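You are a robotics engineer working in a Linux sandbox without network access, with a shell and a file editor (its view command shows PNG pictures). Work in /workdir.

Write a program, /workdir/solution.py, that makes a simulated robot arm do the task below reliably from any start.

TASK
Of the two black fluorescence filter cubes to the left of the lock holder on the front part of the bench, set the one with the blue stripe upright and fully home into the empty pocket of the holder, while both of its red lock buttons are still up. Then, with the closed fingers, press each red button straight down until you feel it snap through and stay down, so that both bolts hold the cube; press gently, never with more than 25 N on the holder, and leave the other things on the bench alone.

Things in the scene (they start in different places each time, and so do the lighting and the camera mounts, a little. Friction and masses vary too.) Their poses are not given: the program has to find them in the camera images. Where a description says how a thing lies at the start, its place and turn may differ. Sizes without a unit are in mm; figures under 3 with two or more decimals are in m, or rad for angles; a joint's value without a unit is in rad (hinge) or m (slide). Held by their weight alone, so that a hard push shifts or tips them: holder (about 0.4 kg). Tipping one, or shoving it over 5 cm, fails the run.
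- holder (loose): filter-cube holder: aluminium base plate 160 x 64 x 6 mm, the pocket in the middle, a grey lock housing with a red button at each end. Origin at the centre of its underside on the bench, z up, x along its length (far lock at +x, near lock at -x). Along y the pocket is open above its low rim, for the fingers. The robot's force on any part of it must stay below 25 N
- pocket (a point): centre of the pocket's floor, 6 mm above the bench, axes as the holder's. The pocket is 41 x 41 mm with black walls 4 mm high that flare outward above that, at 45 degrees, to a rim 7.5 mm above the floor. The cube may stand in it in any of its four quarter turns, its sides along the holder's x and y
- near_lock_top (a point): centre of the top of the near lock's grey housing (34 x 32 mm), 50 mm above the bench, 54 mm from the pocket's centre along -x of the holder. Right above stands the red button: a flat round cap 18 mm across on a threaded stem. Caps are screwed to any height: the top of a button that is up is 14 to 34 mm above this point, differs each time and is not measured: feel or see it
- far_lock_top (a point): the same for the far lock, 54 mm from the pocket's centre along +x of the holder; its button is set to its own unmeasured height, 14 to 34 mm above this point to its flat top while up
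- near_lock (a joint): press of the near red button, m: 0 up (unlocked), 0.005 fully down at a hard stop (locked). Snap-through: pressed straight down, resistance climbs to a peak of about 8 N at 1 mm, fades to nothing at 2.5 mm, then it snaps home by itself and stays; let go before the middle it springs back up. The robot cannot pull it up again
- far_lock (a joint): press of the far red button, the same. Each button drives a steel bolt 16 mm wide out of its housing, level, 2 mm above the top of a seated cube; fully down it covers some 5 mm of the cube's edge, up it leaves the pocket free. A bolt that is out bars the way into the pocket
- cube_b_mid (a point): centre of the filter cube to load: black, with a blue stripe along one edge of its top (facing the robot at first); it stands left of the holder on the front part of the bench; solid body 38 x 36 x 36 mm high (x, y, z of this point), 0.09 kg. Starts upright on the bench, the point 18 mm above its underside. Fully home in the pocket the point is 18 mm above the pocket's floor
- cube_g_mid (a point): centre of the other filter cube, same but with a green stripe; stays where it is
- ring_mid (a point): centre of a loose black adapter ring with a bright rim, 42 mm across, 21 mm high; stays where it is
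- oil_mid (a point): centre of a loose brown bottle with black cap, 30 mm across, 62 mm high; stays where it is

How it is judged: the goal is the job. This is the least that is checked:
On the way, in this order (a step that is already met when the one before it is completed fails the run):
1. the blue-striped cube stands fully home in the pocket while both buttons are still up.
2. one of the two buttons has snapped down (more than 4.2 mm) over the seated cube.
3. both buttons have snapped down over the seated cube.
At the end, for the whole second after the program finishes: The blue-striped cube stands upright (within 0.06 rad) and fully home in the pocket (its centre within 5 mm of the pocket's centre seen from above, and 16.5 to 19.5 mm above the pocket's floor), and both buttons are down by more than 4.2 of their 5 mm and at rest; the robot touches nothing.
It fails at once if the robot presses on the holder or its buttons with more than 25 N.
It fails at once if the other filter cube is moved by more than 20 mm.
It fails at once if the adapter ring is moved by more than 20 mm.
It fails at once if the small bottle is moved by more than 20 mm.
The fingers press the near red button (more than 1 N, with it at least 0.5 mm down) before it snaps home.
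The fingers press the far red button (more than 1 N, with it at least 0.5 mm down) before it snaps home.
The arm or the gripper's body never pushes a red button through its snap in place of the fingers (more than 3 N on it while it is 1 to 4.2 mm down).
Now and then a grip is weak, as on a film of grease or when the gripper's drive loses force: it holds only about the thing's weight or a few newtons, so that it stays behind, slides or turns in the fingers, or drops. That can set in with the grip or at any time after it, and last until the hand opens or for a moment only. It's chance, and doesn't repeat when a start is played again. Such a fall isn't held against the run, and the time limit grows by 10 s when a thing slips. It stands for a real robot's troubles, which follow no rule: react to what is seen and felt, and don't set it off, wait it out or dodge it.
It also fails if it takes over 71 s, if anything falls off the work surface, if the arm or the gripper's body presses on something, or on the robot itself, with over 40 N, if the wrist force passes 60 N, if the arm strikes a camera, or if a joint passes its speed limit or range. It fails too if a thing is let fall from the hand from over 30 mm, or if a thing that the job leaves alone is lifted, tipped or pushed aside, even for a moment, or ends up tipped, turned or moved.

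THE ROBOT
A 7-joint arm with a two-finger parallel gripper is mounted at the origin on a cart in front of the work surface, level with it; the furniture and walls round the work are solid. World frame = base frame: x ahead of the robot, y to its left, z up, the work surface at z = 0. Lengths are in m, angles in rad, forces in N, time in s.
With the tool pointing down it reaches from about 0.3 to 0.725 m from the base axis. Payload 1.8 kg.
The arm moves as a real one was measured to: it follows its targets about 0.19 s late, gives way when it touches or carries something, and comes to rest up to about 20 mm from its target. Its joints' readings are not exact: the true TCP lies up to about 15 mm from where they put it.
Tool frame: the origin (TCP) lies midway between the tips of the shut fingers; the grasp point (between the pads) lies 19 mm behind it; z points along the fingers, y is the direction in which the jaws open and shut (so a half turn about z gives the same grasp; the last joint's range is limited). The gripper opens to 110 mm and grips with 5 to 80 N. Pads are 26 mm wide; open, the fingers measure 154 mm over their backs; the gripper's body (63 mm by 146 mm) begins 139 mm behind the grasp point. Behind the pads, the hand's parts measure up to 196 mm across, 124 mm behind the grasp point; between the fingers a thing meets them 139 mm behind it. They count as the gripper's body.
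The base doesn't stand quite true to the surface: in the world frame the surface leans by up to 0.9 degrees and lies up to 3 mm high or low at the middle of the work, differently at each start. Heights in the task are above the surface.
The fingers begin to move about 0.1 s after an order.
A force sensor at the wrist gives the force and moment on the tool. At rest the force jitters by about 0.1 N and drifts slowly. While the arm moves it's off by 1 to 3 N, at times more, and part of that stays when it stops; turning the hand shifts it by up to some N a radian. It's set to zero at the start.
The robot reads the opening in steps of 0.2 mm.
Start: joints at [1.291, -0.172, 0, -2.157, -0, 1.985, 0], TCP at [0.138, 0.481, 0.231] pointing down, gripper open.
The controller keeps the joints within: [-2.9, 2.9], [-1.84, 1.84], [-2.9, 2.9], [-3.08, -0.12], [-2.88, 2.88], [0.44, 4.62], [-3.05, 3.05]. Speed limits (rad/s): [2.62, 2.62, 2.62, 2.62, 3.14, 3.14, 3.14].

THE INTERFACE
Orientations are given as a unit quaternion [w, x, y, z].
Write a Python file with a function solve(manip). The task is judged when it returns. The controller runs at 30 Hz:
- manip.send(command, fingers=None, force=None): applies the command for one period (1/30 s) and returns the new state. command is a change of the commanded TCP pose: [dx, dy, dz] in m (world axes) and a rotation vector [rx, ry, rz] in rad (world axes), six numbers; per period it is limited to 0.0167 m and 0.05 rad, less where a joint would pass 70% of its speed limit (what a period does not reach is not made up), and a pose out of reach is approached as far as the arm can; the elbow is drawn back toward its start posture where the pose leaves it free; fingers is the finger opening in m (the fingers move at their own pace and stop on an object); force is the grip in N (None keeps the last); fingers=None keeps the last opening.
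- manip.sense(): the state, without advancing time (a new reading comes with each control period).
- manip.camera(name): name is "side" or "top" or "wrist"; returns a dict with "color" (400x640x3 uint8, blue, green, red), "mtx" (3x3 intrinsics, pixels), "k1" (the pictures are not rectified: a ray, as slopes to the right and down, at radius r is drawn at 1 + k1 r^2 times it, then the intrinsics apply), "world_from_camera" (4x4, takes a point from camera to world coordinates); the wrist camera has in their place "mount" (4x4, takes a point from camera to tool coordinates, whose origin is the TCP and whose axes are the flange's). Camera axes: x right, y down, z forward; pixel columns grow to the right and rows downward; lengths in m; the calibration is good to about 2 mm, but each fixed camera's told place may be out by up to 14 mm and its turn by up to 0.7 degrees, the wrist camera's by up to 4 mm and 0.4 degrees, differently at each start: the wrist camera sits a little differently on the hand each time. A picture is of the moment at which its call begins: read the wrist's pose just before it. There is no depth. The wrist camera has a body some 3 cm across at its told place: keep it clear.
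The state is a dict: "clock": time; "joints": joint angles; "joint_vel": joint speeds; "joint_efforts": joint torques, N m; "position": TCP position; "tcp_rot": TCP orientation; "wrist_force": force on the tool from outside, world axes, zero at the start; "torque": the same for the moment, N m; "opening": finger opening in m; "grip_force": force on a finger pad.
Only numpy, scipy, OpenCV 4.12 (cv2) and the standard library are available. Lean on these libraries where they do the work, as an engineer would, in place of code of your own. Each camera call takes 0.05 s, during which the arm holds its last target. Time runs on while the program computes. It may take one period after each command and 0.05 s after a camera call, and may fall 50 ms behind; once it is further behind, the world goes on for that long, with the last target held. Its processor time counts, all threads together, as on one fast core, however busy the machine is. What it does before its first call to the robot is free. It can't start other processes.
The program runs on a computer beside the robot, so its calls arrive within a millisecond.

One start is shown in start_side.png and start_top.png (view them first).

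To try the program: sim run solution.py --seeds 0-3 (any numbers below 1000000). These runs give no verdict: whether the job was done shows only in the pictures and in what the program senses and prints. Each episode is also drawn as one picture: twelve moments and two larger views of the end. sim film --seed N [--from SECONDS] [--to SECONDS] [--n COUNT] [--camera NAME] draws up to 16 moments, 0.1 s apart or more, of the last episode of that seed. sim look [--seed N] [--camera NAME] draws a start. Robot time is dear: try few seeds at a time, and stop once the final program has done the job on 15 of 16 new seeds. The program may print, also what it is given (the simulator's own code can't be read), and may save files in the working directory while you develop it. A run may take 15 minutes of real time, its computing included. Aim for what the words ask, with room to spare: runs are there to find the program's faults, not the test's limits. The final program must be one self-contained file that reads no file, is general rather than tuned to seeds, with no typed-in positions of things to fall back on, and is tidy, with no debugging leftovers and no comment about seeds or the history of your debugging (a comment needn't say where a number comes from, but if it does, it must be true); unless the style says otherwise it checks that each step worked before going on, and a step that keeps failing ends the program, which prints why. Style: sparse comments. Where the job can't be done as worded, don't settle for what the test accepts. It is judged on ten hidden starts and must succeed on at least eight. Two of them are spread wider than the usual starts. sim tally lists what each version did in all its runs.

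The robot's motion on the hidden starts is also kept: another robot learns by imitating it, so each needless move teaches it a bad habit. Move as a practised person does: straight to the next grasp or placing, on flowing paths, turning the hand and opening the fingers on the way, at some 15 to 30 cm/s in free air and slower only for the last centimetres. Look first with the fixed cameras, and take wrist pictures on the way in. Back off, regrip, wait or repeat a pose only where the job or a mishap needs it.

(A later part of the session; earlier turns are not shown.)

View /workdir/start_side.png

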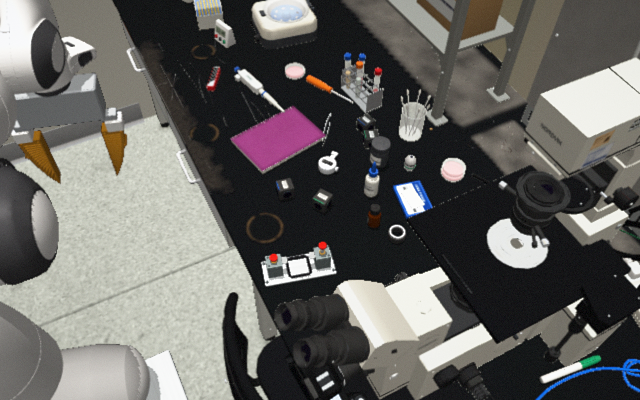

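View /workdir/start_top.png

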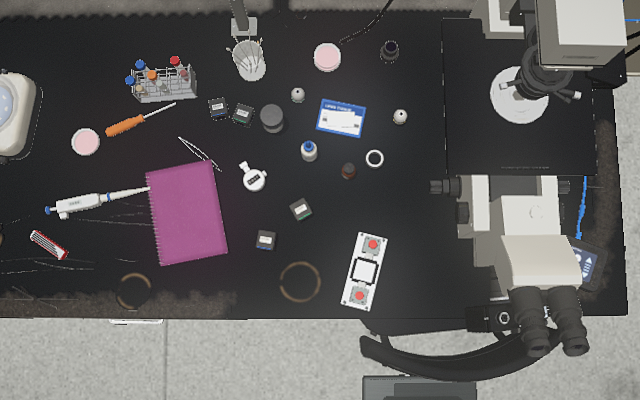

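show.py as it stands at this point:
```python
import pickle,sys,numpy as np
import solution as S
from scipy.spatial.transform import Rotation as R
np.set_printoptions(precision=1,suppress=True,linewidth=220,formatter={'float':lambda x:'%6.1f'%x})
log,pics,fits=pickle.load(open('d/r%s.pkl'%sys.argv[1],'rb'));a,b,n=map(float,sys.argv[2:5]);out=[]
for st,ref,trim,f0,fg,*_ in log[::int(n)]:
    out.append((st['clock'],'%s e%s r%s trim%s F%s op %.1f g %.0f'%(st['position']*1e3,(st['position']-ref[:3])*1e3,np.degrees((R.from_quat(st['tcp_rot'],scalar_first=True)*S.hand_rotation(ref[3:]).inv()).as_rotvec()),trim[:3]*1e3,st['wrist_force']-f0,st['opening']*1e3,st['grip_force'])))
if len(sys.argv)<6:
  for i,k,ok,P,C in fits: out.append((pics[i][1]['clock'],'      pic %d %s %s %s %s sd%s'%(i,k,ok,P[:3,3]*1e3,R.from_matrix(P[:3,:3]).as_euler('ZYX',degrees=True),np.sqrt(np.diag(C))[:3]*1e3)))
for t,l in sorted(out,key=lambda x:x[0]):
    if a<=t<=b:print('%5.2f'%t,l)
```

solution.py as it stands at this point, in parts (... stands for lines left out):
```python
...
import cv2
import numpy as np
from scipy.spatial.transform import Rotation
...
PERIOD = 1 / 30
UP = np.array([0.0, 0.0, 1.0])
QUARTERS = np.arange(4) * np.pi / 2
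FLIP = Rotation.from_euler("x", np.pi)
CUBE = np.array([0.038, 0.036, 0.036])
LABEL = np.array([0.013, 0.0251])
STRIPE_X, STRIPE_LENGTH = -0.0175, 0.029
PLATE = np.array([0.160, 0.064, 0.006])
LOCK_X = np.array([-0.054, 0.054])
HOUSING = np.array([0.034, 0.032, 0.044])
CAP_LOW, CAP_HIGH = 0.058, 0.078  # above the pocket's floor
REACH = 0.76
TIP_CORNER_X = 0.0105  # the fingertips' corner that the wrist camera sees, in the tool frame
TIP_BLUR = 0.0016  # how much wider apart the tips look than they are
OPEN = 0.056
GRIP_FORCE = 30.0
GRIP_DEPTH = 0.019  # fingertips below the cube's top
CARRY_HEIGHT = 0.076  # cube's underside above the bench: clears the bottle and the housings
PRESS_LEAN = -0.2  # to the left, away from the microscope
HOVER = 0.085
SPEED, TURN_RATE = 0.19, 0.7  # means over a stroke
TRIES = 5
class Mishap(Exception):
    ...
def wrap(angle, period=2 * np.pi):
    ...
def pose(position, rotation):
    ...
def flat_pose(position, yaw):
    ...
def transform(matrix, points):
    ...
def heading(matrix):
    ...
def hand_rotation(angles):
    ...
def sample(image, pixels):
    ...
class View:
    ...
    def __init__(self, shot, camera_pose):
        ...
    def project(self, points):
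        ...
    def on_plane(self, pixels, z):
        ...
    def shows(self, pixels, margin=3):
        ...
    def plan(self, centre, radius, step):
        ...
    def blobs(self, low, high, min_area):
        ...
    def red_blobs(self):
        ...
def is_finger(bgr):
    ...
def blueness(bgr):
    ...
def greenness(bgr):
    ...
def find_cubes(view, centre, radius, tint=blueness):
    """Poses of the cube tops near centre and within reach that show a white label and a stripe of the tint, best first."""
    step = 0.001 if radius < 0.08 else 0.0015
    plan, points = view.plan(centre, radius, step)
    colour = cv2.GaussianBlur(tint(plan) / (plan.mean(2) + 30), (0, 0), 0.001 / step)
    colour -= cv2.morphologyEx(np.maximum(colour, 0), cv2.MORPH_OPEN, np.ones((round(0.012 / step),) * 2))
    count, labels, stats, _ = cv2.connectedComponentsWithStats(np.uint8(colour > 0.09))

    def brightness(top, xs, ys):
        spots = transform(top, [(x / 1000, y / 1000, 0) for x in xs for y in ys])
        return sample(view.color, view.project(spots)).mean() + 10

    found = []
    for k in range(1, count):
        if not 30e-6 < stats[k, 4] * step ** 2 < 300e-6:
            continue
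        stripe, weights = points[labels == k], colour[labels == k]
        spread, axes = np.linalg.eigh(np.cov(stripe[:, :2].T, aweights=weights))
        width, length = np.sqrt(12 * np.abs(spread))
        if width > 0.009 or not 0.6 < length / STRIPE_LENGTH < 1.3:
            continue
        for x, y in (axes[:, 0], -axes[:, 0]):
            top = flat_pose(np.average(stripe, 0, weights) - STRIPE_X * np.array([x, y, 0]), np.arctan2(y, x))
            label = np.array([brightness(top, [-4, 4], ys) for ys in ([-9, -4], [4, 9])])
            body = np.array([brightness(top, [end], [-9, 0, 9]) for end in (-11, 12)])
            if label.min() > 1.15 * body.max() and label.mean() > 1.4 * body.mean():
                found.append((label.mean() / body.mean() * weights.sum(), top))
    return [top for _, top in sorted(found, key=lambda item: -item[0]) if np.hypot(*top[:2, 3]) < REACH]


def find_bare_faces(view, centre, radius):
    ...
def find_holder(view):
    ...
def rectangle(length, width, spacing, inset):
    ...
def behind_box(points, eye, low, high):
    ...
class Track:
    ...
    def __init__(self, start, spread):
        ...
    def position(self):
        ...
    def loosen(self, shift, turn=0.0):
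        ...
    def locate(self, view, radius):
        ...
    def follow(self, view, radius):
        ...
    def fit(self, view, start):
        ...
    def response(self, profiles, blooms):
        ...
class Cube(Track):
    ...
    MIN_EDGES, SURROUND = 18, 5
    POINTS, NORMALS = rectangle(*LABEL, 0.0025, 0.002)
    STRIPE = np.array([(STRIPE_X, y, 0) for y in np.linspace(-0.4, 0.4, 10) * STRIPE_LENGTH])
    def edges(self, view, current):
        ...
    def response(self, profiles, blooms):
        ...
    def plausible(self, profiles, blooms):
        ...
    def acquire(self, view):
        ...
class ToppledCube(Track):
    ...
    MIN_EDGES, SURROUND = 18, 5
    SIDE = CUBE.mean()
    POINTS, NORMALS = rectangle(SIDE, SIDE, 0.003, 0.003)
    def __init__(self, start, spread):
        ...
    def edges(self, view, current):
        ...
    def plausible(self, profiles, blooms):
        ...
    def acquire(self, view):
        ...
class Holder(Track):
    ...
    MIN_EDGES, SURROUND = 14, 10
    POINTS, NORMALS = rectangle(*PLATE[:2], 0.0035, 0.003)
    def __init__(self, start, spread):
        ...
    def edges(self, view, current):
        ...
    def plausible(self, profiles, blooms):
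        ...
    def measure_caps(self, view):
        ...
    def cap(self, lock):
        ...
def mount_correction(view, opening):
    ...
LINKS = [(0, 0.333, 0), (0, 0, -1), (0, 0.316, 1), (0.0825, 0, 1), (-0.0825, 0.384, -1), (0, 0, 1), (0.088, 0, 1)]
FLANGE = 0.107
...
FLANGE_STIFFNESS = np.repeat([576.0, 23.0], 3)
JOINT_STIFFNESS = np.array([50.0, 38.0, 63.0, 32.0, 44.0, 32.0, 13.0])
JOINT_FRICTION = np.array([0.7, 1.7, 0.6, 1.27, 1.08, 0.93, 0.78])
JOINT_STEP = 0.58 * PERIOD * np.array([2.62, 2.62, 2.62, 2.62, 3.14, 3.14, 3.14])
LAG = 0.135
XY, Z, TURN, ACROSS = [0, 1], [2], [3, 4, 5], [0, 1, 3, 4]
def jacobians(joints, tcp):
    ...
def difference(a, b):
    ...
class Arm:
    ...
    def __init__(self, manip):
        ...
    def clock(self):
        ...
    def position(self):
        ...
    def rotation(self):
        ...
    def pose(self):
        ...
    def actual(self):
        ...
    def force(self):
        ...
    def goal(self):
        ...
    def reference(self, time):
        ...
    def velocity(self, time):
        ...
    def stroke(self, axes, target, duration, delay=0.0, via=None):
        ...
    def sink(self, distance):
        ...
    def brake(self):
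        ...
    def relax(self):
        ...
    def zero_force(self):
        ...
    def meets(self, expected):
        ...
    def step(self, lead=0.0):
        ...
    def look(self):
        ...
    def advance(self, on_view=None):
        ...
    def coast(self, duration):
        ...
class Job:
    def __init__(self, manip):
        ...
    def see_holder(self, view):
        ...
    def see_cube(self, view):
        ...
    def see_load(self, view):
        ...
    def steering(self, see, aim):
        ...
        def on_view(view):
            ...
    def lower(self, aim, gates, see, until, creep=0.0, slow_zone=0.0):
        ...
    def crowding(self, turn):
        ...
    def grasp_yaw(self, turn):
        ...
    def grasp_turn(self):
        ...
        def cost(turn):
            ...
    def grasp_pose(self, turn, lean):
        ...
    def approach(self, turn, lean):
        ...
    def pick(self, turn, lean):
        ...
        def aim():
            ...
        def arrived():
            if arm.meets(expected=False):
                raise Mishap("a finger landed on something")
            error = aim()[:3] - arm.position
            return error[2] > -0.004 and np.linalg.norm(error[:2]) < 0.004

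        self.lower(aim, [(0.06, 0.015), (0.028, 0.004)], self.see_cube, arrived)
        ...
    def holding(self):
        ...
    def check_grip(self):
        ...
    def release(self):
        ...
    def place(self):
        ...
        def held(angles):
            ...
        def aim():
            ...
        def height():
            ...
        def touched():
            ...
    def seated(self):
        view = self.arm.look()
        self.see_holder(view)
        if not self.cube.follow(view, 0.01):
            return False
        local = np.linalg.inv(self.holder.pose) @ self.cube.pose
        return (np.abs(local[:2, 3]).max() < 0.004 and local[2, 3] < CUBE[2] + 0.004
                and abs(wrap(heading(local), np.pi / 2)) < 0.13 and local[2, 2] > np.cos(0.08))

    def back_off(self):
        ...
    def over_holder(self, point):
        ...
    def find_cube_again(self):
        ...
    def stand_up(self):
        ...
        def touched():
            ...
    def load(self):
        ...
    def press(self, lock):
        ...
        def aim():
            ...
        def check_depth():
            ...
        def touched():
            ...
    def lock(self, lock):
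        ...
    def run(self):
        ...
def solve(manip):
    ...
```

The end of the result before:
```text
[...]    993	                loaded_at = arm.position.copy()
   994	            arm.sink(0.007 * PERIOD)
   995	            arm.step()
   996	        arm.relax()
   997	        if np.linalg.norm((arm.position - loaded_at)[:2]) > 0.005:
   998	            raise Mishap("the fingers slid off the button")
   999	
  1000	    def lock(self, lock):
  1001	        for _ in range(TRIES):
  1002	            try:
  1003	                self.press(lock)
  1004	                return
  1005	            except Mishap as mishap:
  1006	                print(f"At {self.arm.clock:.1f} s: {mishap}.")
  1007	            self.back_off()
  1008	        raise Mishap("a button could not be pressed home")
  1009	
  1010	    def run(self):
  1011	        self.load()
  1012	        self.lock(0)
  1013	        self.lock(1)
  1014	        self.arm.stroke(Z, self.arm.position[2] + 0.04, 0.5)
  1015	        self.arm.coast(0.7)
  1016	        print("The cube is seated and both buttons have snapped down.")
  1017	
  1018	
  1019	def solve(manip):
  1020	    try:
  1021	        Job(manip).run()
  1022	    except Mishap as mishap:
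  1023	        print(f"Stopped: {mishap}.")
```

```bash
cd /workdir && python3 - <<'E'
s=open('solution.py').read()
s=s.replace('''"""Poses of the cube tops near centre and within reach that show a white label and a stripe of the tint, best first."""''','''"""Poses of the cube tops near centre that show a white label and a stripe of the tint, best first."""''')
s=s.replace("local[2, 2] > np.cos(0.08))","local[2, 2] > np.cos(0.1))")
open('solution.py','w').write(s)
import ast,re
t=ast.parse(s)
names=set()
for n in ast.walk(t):
    if isinstance(n,(ast.FunctionDef,ast.ClassDef)): names.add(n.name)
    if isinstance(n,ast.Name) and isinstance(n.ctx,ast.Store): names.add(n.id)
    if isinstance(n,ast.Attribute) and isinstance(n.ctx,ast.Store): names.add(n.attr)
print([n for n in names if len(re.findall(r'\b'+n+r'\b',s))<2])
print(max(map(len,s.splitlines())))
E
python3 show.py 48607 3 9 0.2; cat pv.py | head -30
```

```text
[]
116
import pickle,sys,numpy as np,cv2
log,pics,fits=pickle.load(open('d/r%s.pkl'%sys.argv[1],'rb'));a,b=map(float,sys.argv[2:4]);r=int(sys.argv[4]) if len(sys.argv)>4 else 100
o=[]
for i,(n,st,c) in enumerate(pics):
    if n=='wrist' and a<=st['clock']<=b:
        im=cv2.resize(((c['color'][200-r:200+r,314-r:314+r]/255)**.75*255).astype('uint8'),(450,450),interpolation=cv2.INTER_CUBIC);cv2.putText(im,'%d %.2f'%(i,st['clock']),(5,20),0,.7,(0,255,255),2);o.append(im)
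o=o[:16];o+=[o[0]*0]*(-len(o)%4)
cv2.imwrite('/tmp/z.png',cv2.vconcat([cv2.hconcat(o[i:i+4]) for i in range(0,len(o),4)]))
Traceback (most recent call last):
  File "/workdir/show.py", line 6, in <module>
    for st,ref,trim,f0,fg,*_ in log[::int(n)]:
                                ~~~^^^^^^^^^^
ValueError: slice step cannot be zero
```

```bash
cd /workdir && python3 show.py 48607 3 9 5; python3 pv.py 48607 3.5 9 190
```

View /tmp/z.png

```text
 3.15 [ 549.0  389.6   26.4] e[   1.7    0.7   -2.9] r[  -0.2   -0.1    0.0] trim[   2.0    1.1    1.9] F[   0.3    0.8   -0.8] op 56.1 g 0
 3.32 [ 547.8  388.8   23.7] e[   0.7   -0.1   -0.9] r[  -0.2    0.1   -0.2] trim[   1.8    1.1    2.2] F[   0.5    0.0    0.1] op 33.9 g 30
 3.35       pic 9 Cube True [ 544.4  389.6   42.0] [ -11.7   -1.3   -0.3] sd[   0.3    0.1    1.0]
 3.53 [ 548.5  389.3   24.1] e[   1.4    0.4   -1.2] r[  -0.1   -0.0   -0.1] trim[   1.6    1.0    2.4] F[   0.2    0.2   -1.1] op 33.9 g 30
 3.67       pic 10 Cube True [ 544.3  389.1   48.5] [ -11.3   -1.3   -0.4] sd[   0.1    0.1    0.1]
 3.75 [ 547.7  389.3   40.5] e[   0.6    0.3   -7.2] r[  -0.3    0.1    0.0] trim[   1.4    1.0    2.8] F[  -0.2   -0.4   -2.4] op 33.9 g 30
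 3.92 [ 550.1  390.2   71.2] e[   2.9    1.5   -3.6] r[   0.0   -0.2   -0.1] trim[   1.2    0.8    3.8] F[   0.6    0.9   -0.1] op 33.9 g 30
 3.98       pic 11 Holder True [ 557.0  157.6   11.3] [  -5.0   -1.1    0.0] sd[   0.3    0.8    0.6]
 3.98       pic 11 Cube True [ 546.4  387.4  100.3] [ -11.8   -1.4   -0.1] sd[   0.1    0.1    0.1]
 4.13 [ 552.2  375.9   97.4] e[   2.8    2.4   -0.2] r[   0.1   -0.1   -0.4] trim[   0.6    0.5    4.2] F[   0.9    1.7    1.2] op 33.9 g 30
 4.30 [ 556.4  350.1   98.8] e[   3.2    2.0    0.2] r[  -0.0    0.1   -0.5] trim[   0.2    0.1    4.1] F[   0.9    0.4    0.8] op 33.9 g 30
 4.30       pic 12 Holder True [ 557.9  154.3   11.7] [  -5.0   -1.3    0.2] sd[   0.3    0.6    0.7]
 4.30       pic 12 Cube True [ 552.9  350.2  117.1] [ -10.7   -1.2   -0.2] sd[   0.1    0.1    0.1]
 4.52 [ 562.5  303.5   95.1] e[   4.1    1.2   -3.5] r[  -0.2    0.2   -0.5] trim[  -0.7   -0.1    4.6] F[   0.6    0.6   -0.8] op 33.9 g 30
 4.62       pic 13 Holder True [ 558.3  151.2   12.0] [  -4.9   -1.4    0.3] sd[   0.3    0.6    0.8]
 4.62       pic 13 Cube True [ 561.0  280.3  115.0] [  -8.2   -1.2   -0.3] sd[   0.1    0.1    0.1]
 4.73 [ 566.3  249.8   98.2] e[   3.8   -0.2   -0.4] r[  -0.3    0.1   -0.4] trim[  -1.6   -0.5    5.0] F[   0.0   -0.5    1.4] op 36.5 g 0
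 4.90 [ 565.9  213.1   99.0] e[   2.6   -0.0    0.3] r[   0.0    0.2   -0.4] trim[  -2.2   -0.3    5.0] F[  -0.0    0.1    0.7] op 37.8 g 0
 4.93       pic 14 Holder False [ 558.3  151.2   12.0] [  -4.9   -1.4    0.3] sd[   1.0    1.1    1.0]
 4.93       pic 14 Cube False [ 562.1  206.8  117.2] [  -6.0   -1.1   -0.1] sd[   2.0    2.0    0.1]
 4.93       pic 14 Cube False [ 562.1  206.8  117.2] [  -6.0   -1.1   -0.1] sd[   3.0    3.0    8.0]
 5.12 [ 563.5  175.1   98.9] e[   0.9   -0.4    0.3] r[  -0.1    0.1   -0.4] trim[  -2.5   -0.7    4.9] F[   0.1   -1.0    0.8] op 1.0 g 0
 5.28 [ 561.5  158.2  101.5] e[  -0.1    1.4    0.3] r[  -0.1    0.1   -0.2] trim[  -2.6   -0.7    4.8] F[   0.2   -0.6   -0.4] op 48.0 g 0
 5.45 [ 561.8  150.5  107.6] e[   0.4   -1.0   -0.2] r[   0.0   -0.0   -0.2] trim[  -2.6   -0.9    4.8] F[   0.4   -0.2    0.4] op 55.7 g 0
 5.67 [ 560.5  152.8  111.3] e[  -0.4    1.0    0.6] r[   0.2   -0.1   -0.0] trim[  -2.7   -0.7    4.7] F[   1.1    0.2    0.1] op 56.1 g 0
 5.83 [ 552.5  158.0  119.3] e[   0.5    1.8   -3.1] r[   0.0    0.3    0.0] trim[  -2.5   -0.9    4.9] F[   0.9    0.1   -0.7] op 56.1 g 0
 6.00 [ 537.3  167.0  143.3] e[   2.5    2.1   -1.9] r[   0.1    0.3    0.1] trim[  -2.8   -1.2    5.4] F[   0.5   -0.1    0.1] op 56.1 g 0
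 6.17 [ 516.9  176.9  172.0] e[   1.9    2.0    0.5] r[   0.3    0.1    0.1] trim[  -3.2   -1.6    5.5] F[  -0.1    0.8    1.4] op 56.1 g 0
 6.33 [ 499.5  183.2  194.2] e[   0.5    0.2    1.4] r[   0.3    0.0    0.1] trim[  -3.4   -1.8    5.4] F[  -0.5    0.5    1.2] op 56.1 g 0
 6.50 [ 491.1  187.1  204.8] e[  -1.0    0.7    2.9] r[   0.4   -0.1    0.1] trim[  -3.4   -1.9    5.0] F[  -1.0    0.0    1.1] op 56.1 g 0
 6.63       pic 16 Cube True [ 562.2  212.6   43.3] [  -8.4   -0.0    0.0] sd[   0.2    0.3    2.5]
 6.72 [ 490.5  187.2  202.5] e[  -1.6    0.7    0.4] r[   0.2    0.1    0.1] trim[  -3.1   -2.1    4.6] F[   0.4    0.2    0.0] op 56.1 g 0
 6.88 [ 491.8  187.5  200.8] e[  -0.7    0.9   -0.7] r[   0.3    0.0   -0.1] trim[  -2.9   -2.2    4.6] F[  -0.2   -0.5    1.7] op 56.1 g 0
 6.95       pic 17 Cube True [ 562.6  212.7   43.7] [  -8.4   -0.1    0.0] sd[   0.1    0.2    2.2]
 6.95       pic 17 Holder True [ 560.4  151.8   12.5] [  -4.8   -1.4    0.2] sd[   0.3    0.2    1.1]
 7.10 [ 508.3  192.8  179.3] e[  -7.7   -2.4    8.4] r[   0.4   -0.3    0.2] trim[  -2.5   -2.2    4.2] F[   0.1   -0.3    1.7] op 56.1 g 0
 7.27 [ 536.9  202.5  143.8] e[  -8.2   -3.2   10.1] r[   0.2   -0.5    0.2] trim[  -1.0   -1.6    2.5] F[   0.8    1.2    1.6] op 56.1 g 0
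 7.27       pic 18 Cube True [ 563.0  214.3   45.0] [  -8.5    0.1   -0.0] sd[   0.2    0.2    1.9]
 7.27       pic 18 Holder True [ 560.5  153.7   12.4] [  -4.7   -1.3    0.3] sd[   0.3    0.2    1.1]
 7.48 [ 563.1  211.6  101.2] e[  -4.1   -2.1   -5.1] r[  -0.3    0.3    0.2] trim[  -0.2   -1.3    1.7] F[   1.5    0.3   -3.7] op 56.1 g 0
 7.65 [ 573.1  215.0  102.3] e[  -0.4   -1.0   -2.9] r[  -0.2   -0.1    0.2] trim[  -0.2   -1.3    1.7] F[   1.1    0.1   -1.4] op 56.1 g 0
 7.75       pic 19 Cube True [ 561.1  214.8   44.1] [  -8.2    0.1   -0.0] sd[   0.5    0.2    2.1]
 7.87 [ 574.1  215.6  109.0] e[   0.6   -0.4   -1.3] r[  -0.2   -0.1    0.1] trim[  -0.3   -1.2    2.2] F[   0.4    0.1   -1.0] op 56.1 g 0
 8.03 [ 573.7  215.7  109.5] e[   0.7   -0.2   -0.9] r[  -0.1   -0.1    0.1] trim[  -0.4   -1.1    2.3] F[   0.8    0.3   -1.0] op 56.1 g 0
 8.07       pic 20 Cube True [ 561.1  214.8   44.2] [  -8.2    0.2   -0.0] sd[   0.4    0.1    1.7]
 8.07       pic 20 Holder True [ 558.6  153.5   12.1] [  -4.6   -1.4    0.1] sd[   0.2    0.3    1.0]
 8.25 [ 568.3  215.5  108.4] e[   1.4    0.4   -1.8] r[  -0.1    0.1   -0.0] trim[  -0.6   -1.1    2.7] F[   0.8    0.4   -1.7] op 56.1 g 0
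 8.38       pic 21 Cube True [ 560.5  214.9   43.0] [  -8.3    0.1   -0.0] sd[   0.3    0.1    1.5]
 8.38       pic 21 Holder True [ 558.4  153.5   12.0] [  -4.6   -1.5    0.0] sd[   0.2    0.3    0.8]
 8.47 [ 562.1  214.7  109.6] e[  -0.3    0.1   -0.6] r[  -0.0    0.2   -0.1] trim[  -0.8   -1.2    3.0] F[  -0.3   -0.0    0.6] op 56.1 g 0
 8.63 [ 562.1  215.0  107.8] e[  -0.2    0.3   -0.3] r[   0.1   -0.0   -0.1] trim[  -0.7   -1.2    3.1] F[   0.3   -0.1    1.1] op 56.1 g 0
 8.70       pic 22 Cube True [ 560.5  215.0   42.4] [  -8.4    0.0   -0.0] sd[   0.3    0.1    1.4]
 8.70       pic 22 Holder True [ 558.4  153.6   11.7] [  -4.6   -1.5   -0.0] sd[   0.2    0.2    0.8]
 8.85 [ 560.3  213.9   87.5] e[  -1.5   -0.8    4.3] r[  -0.1    0.1   -0.1] trim[  -0.6   -1.2    2.9] F[  -0.3   -0.3    0.3] op 56.1 g 0
```

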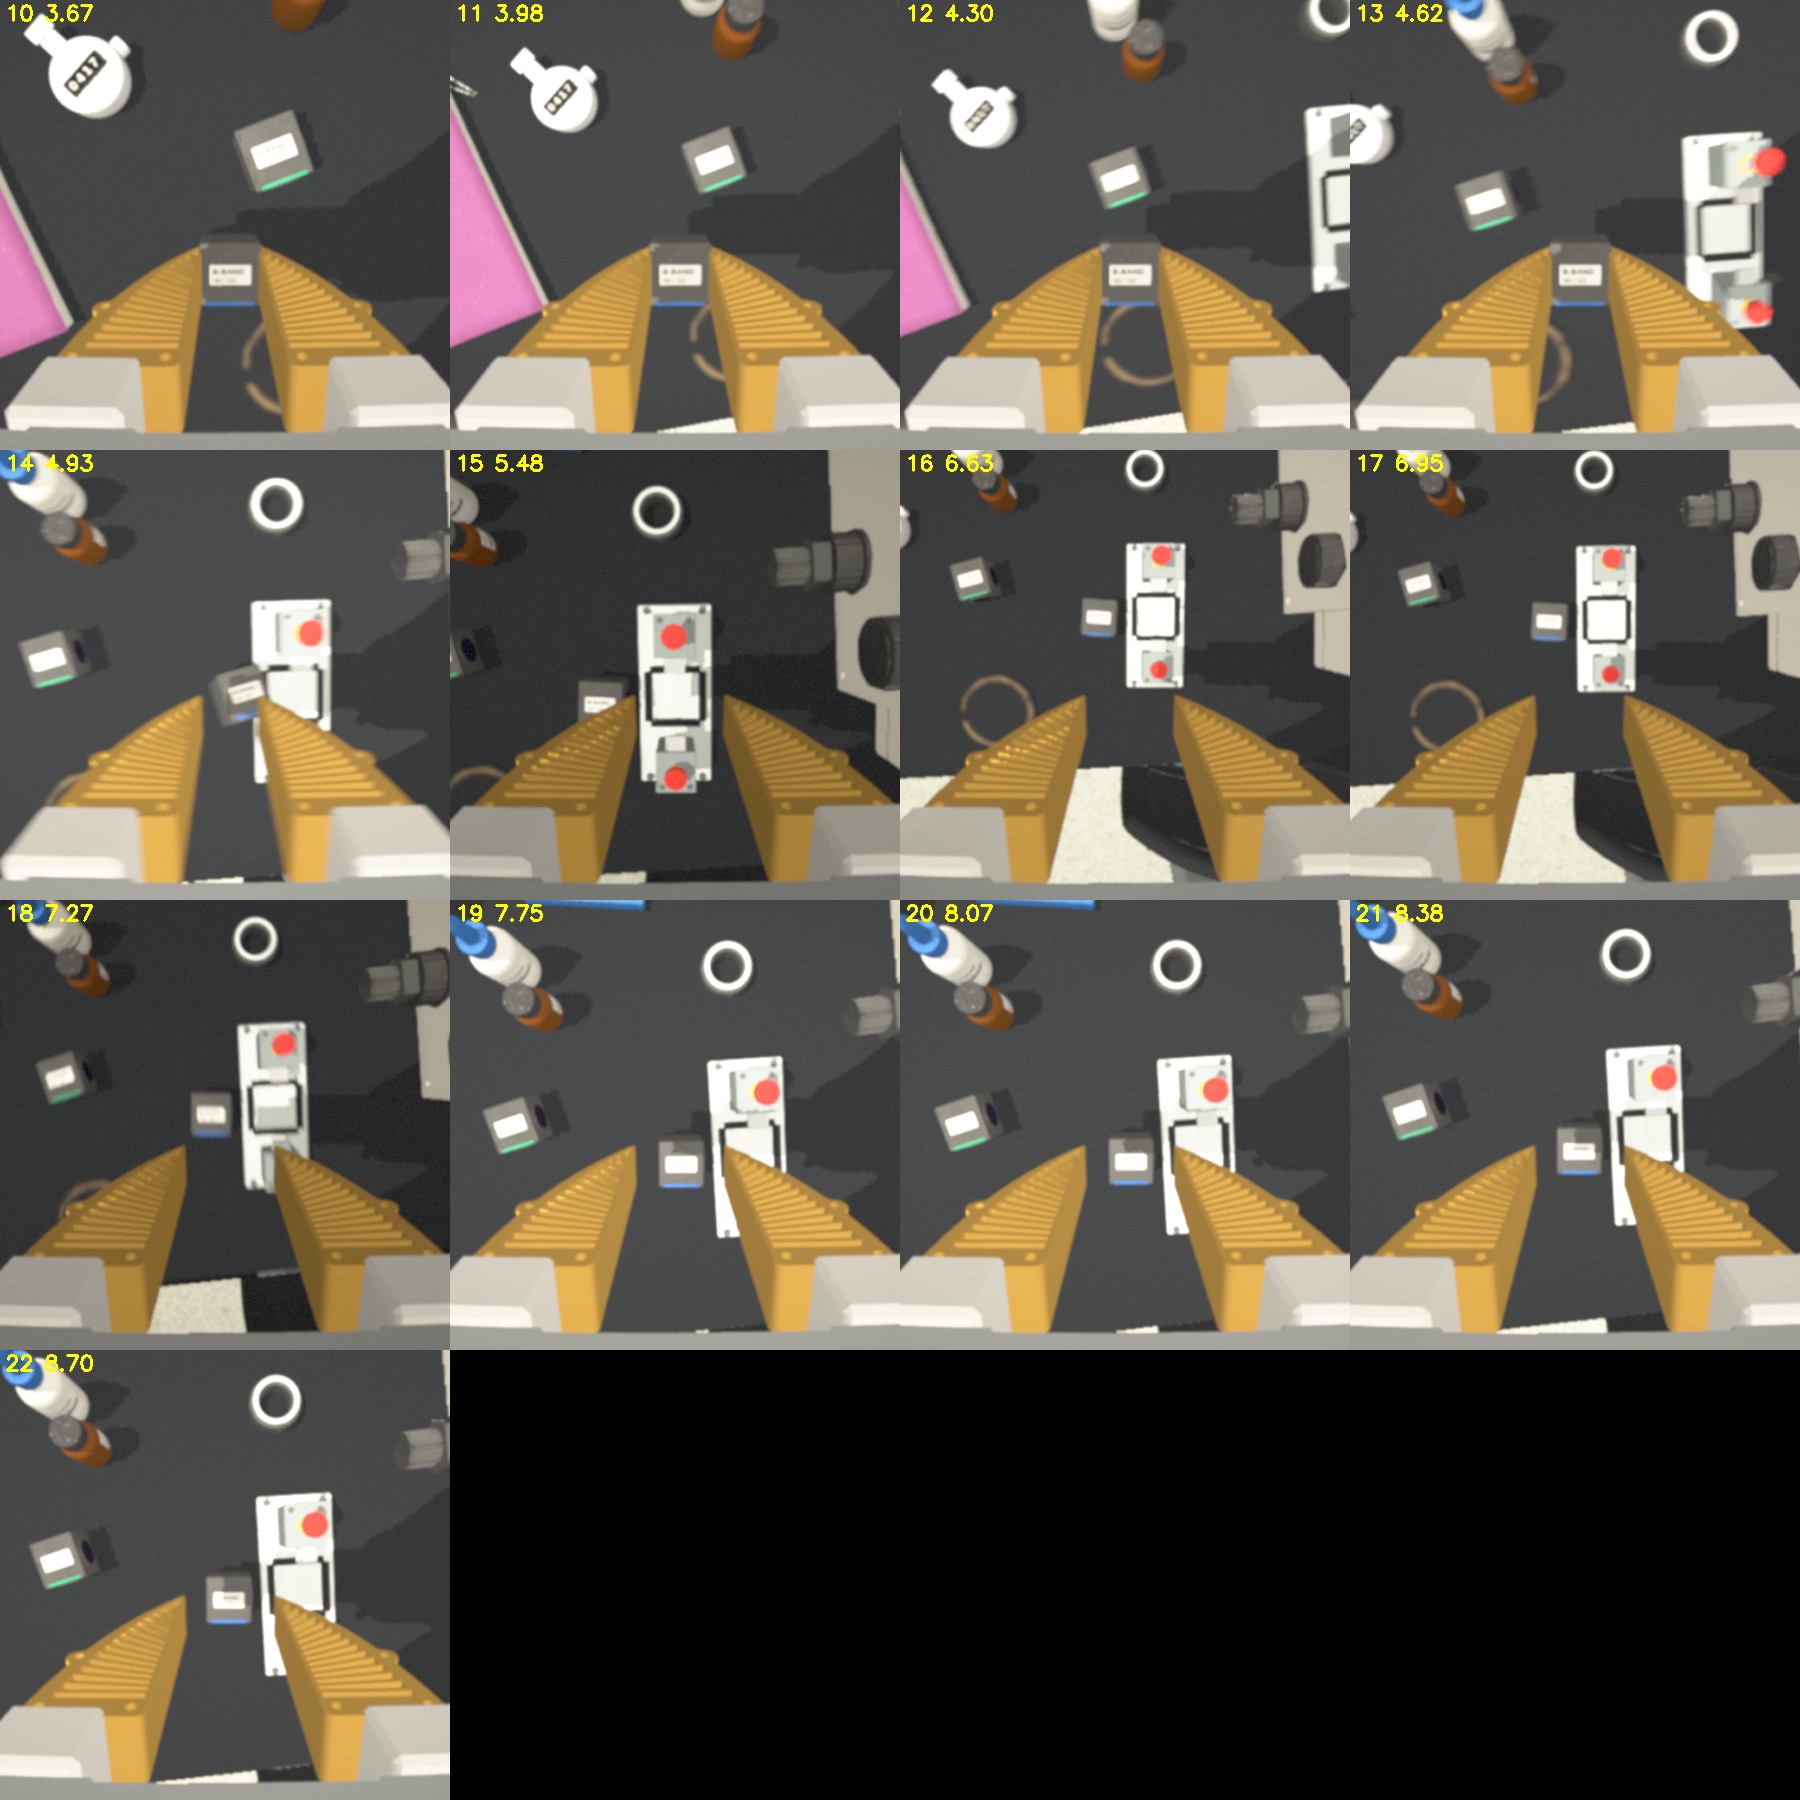

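```bash
cd /workdir && python3 - <<'E'
s=open('solution.py').read()
old='''            if arm.meets(expected=False):
                raise Mishap("a finger landed on something")
            error = aim()[:3] - arm.position
'''
new='''            error = aim()[:3] - arm.position
            if arm.meets(expected=False) and error[2] > -0.07:
                raise Mishap("a finger landed on something")
'''
assert old in s
open('solution.py','w').write(s.replace(old,new))
E
sim run solution.py --seeds 200-203
```

```text
seed 200: ran (15.7 s)
  peaks (forces smoothed over 0.04 s; joint_speed as a share of its limit): {'wrist_N': 12.53, 'joint_speed': 0.43}
  printed:
    The cube is seated and both buttons have snapped down.
seed 201: ran (14.42 s)
  peaks (forces smoothed over 0.04 s; joint_speed as a share of its limit): {'wrist_N': 12.66, 'joint_speed': 0.56}
  printed:
    The cube is seated and both buttons have snapped down.
seed 202: ran (15.03 s)
  peaks (forces smoothed over 0.04 s; joint_speed as a share of its limit): {'wrist_N': 12.67, 'joint_speed': 0.32}
  printed:
    The cube is seated and both buttons have snapped down.
seed 203: ran (25.47 s, 0.06 s of it while the program computed)
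  peaks (forces smoothed over 0.04 s; joint_speed as a share of its limit): {'wrist_N': 21.2, 'joint_speed': 0.41}
  printed:
    At 14.5 s: the button does not give way.
    At 16.7 s: the button does not give way.
    At 19.1 s: the button does not give way.
    At 21.4 s: the button does not give way.
    At 23.7 s: the button does not give way.
    Stopped: a button could not be pressed home.
seed 200 drawn, picture: /workdir/pics/film_44_200.png
seed 201 drawn, picture: /workdir/pics/film_44_201.png
seed 202 drawn, picture: /workdir/pics/film_44_202.png
seed 203 drawn, picture: /workdir/pics/film_44_203.png
4 run
```

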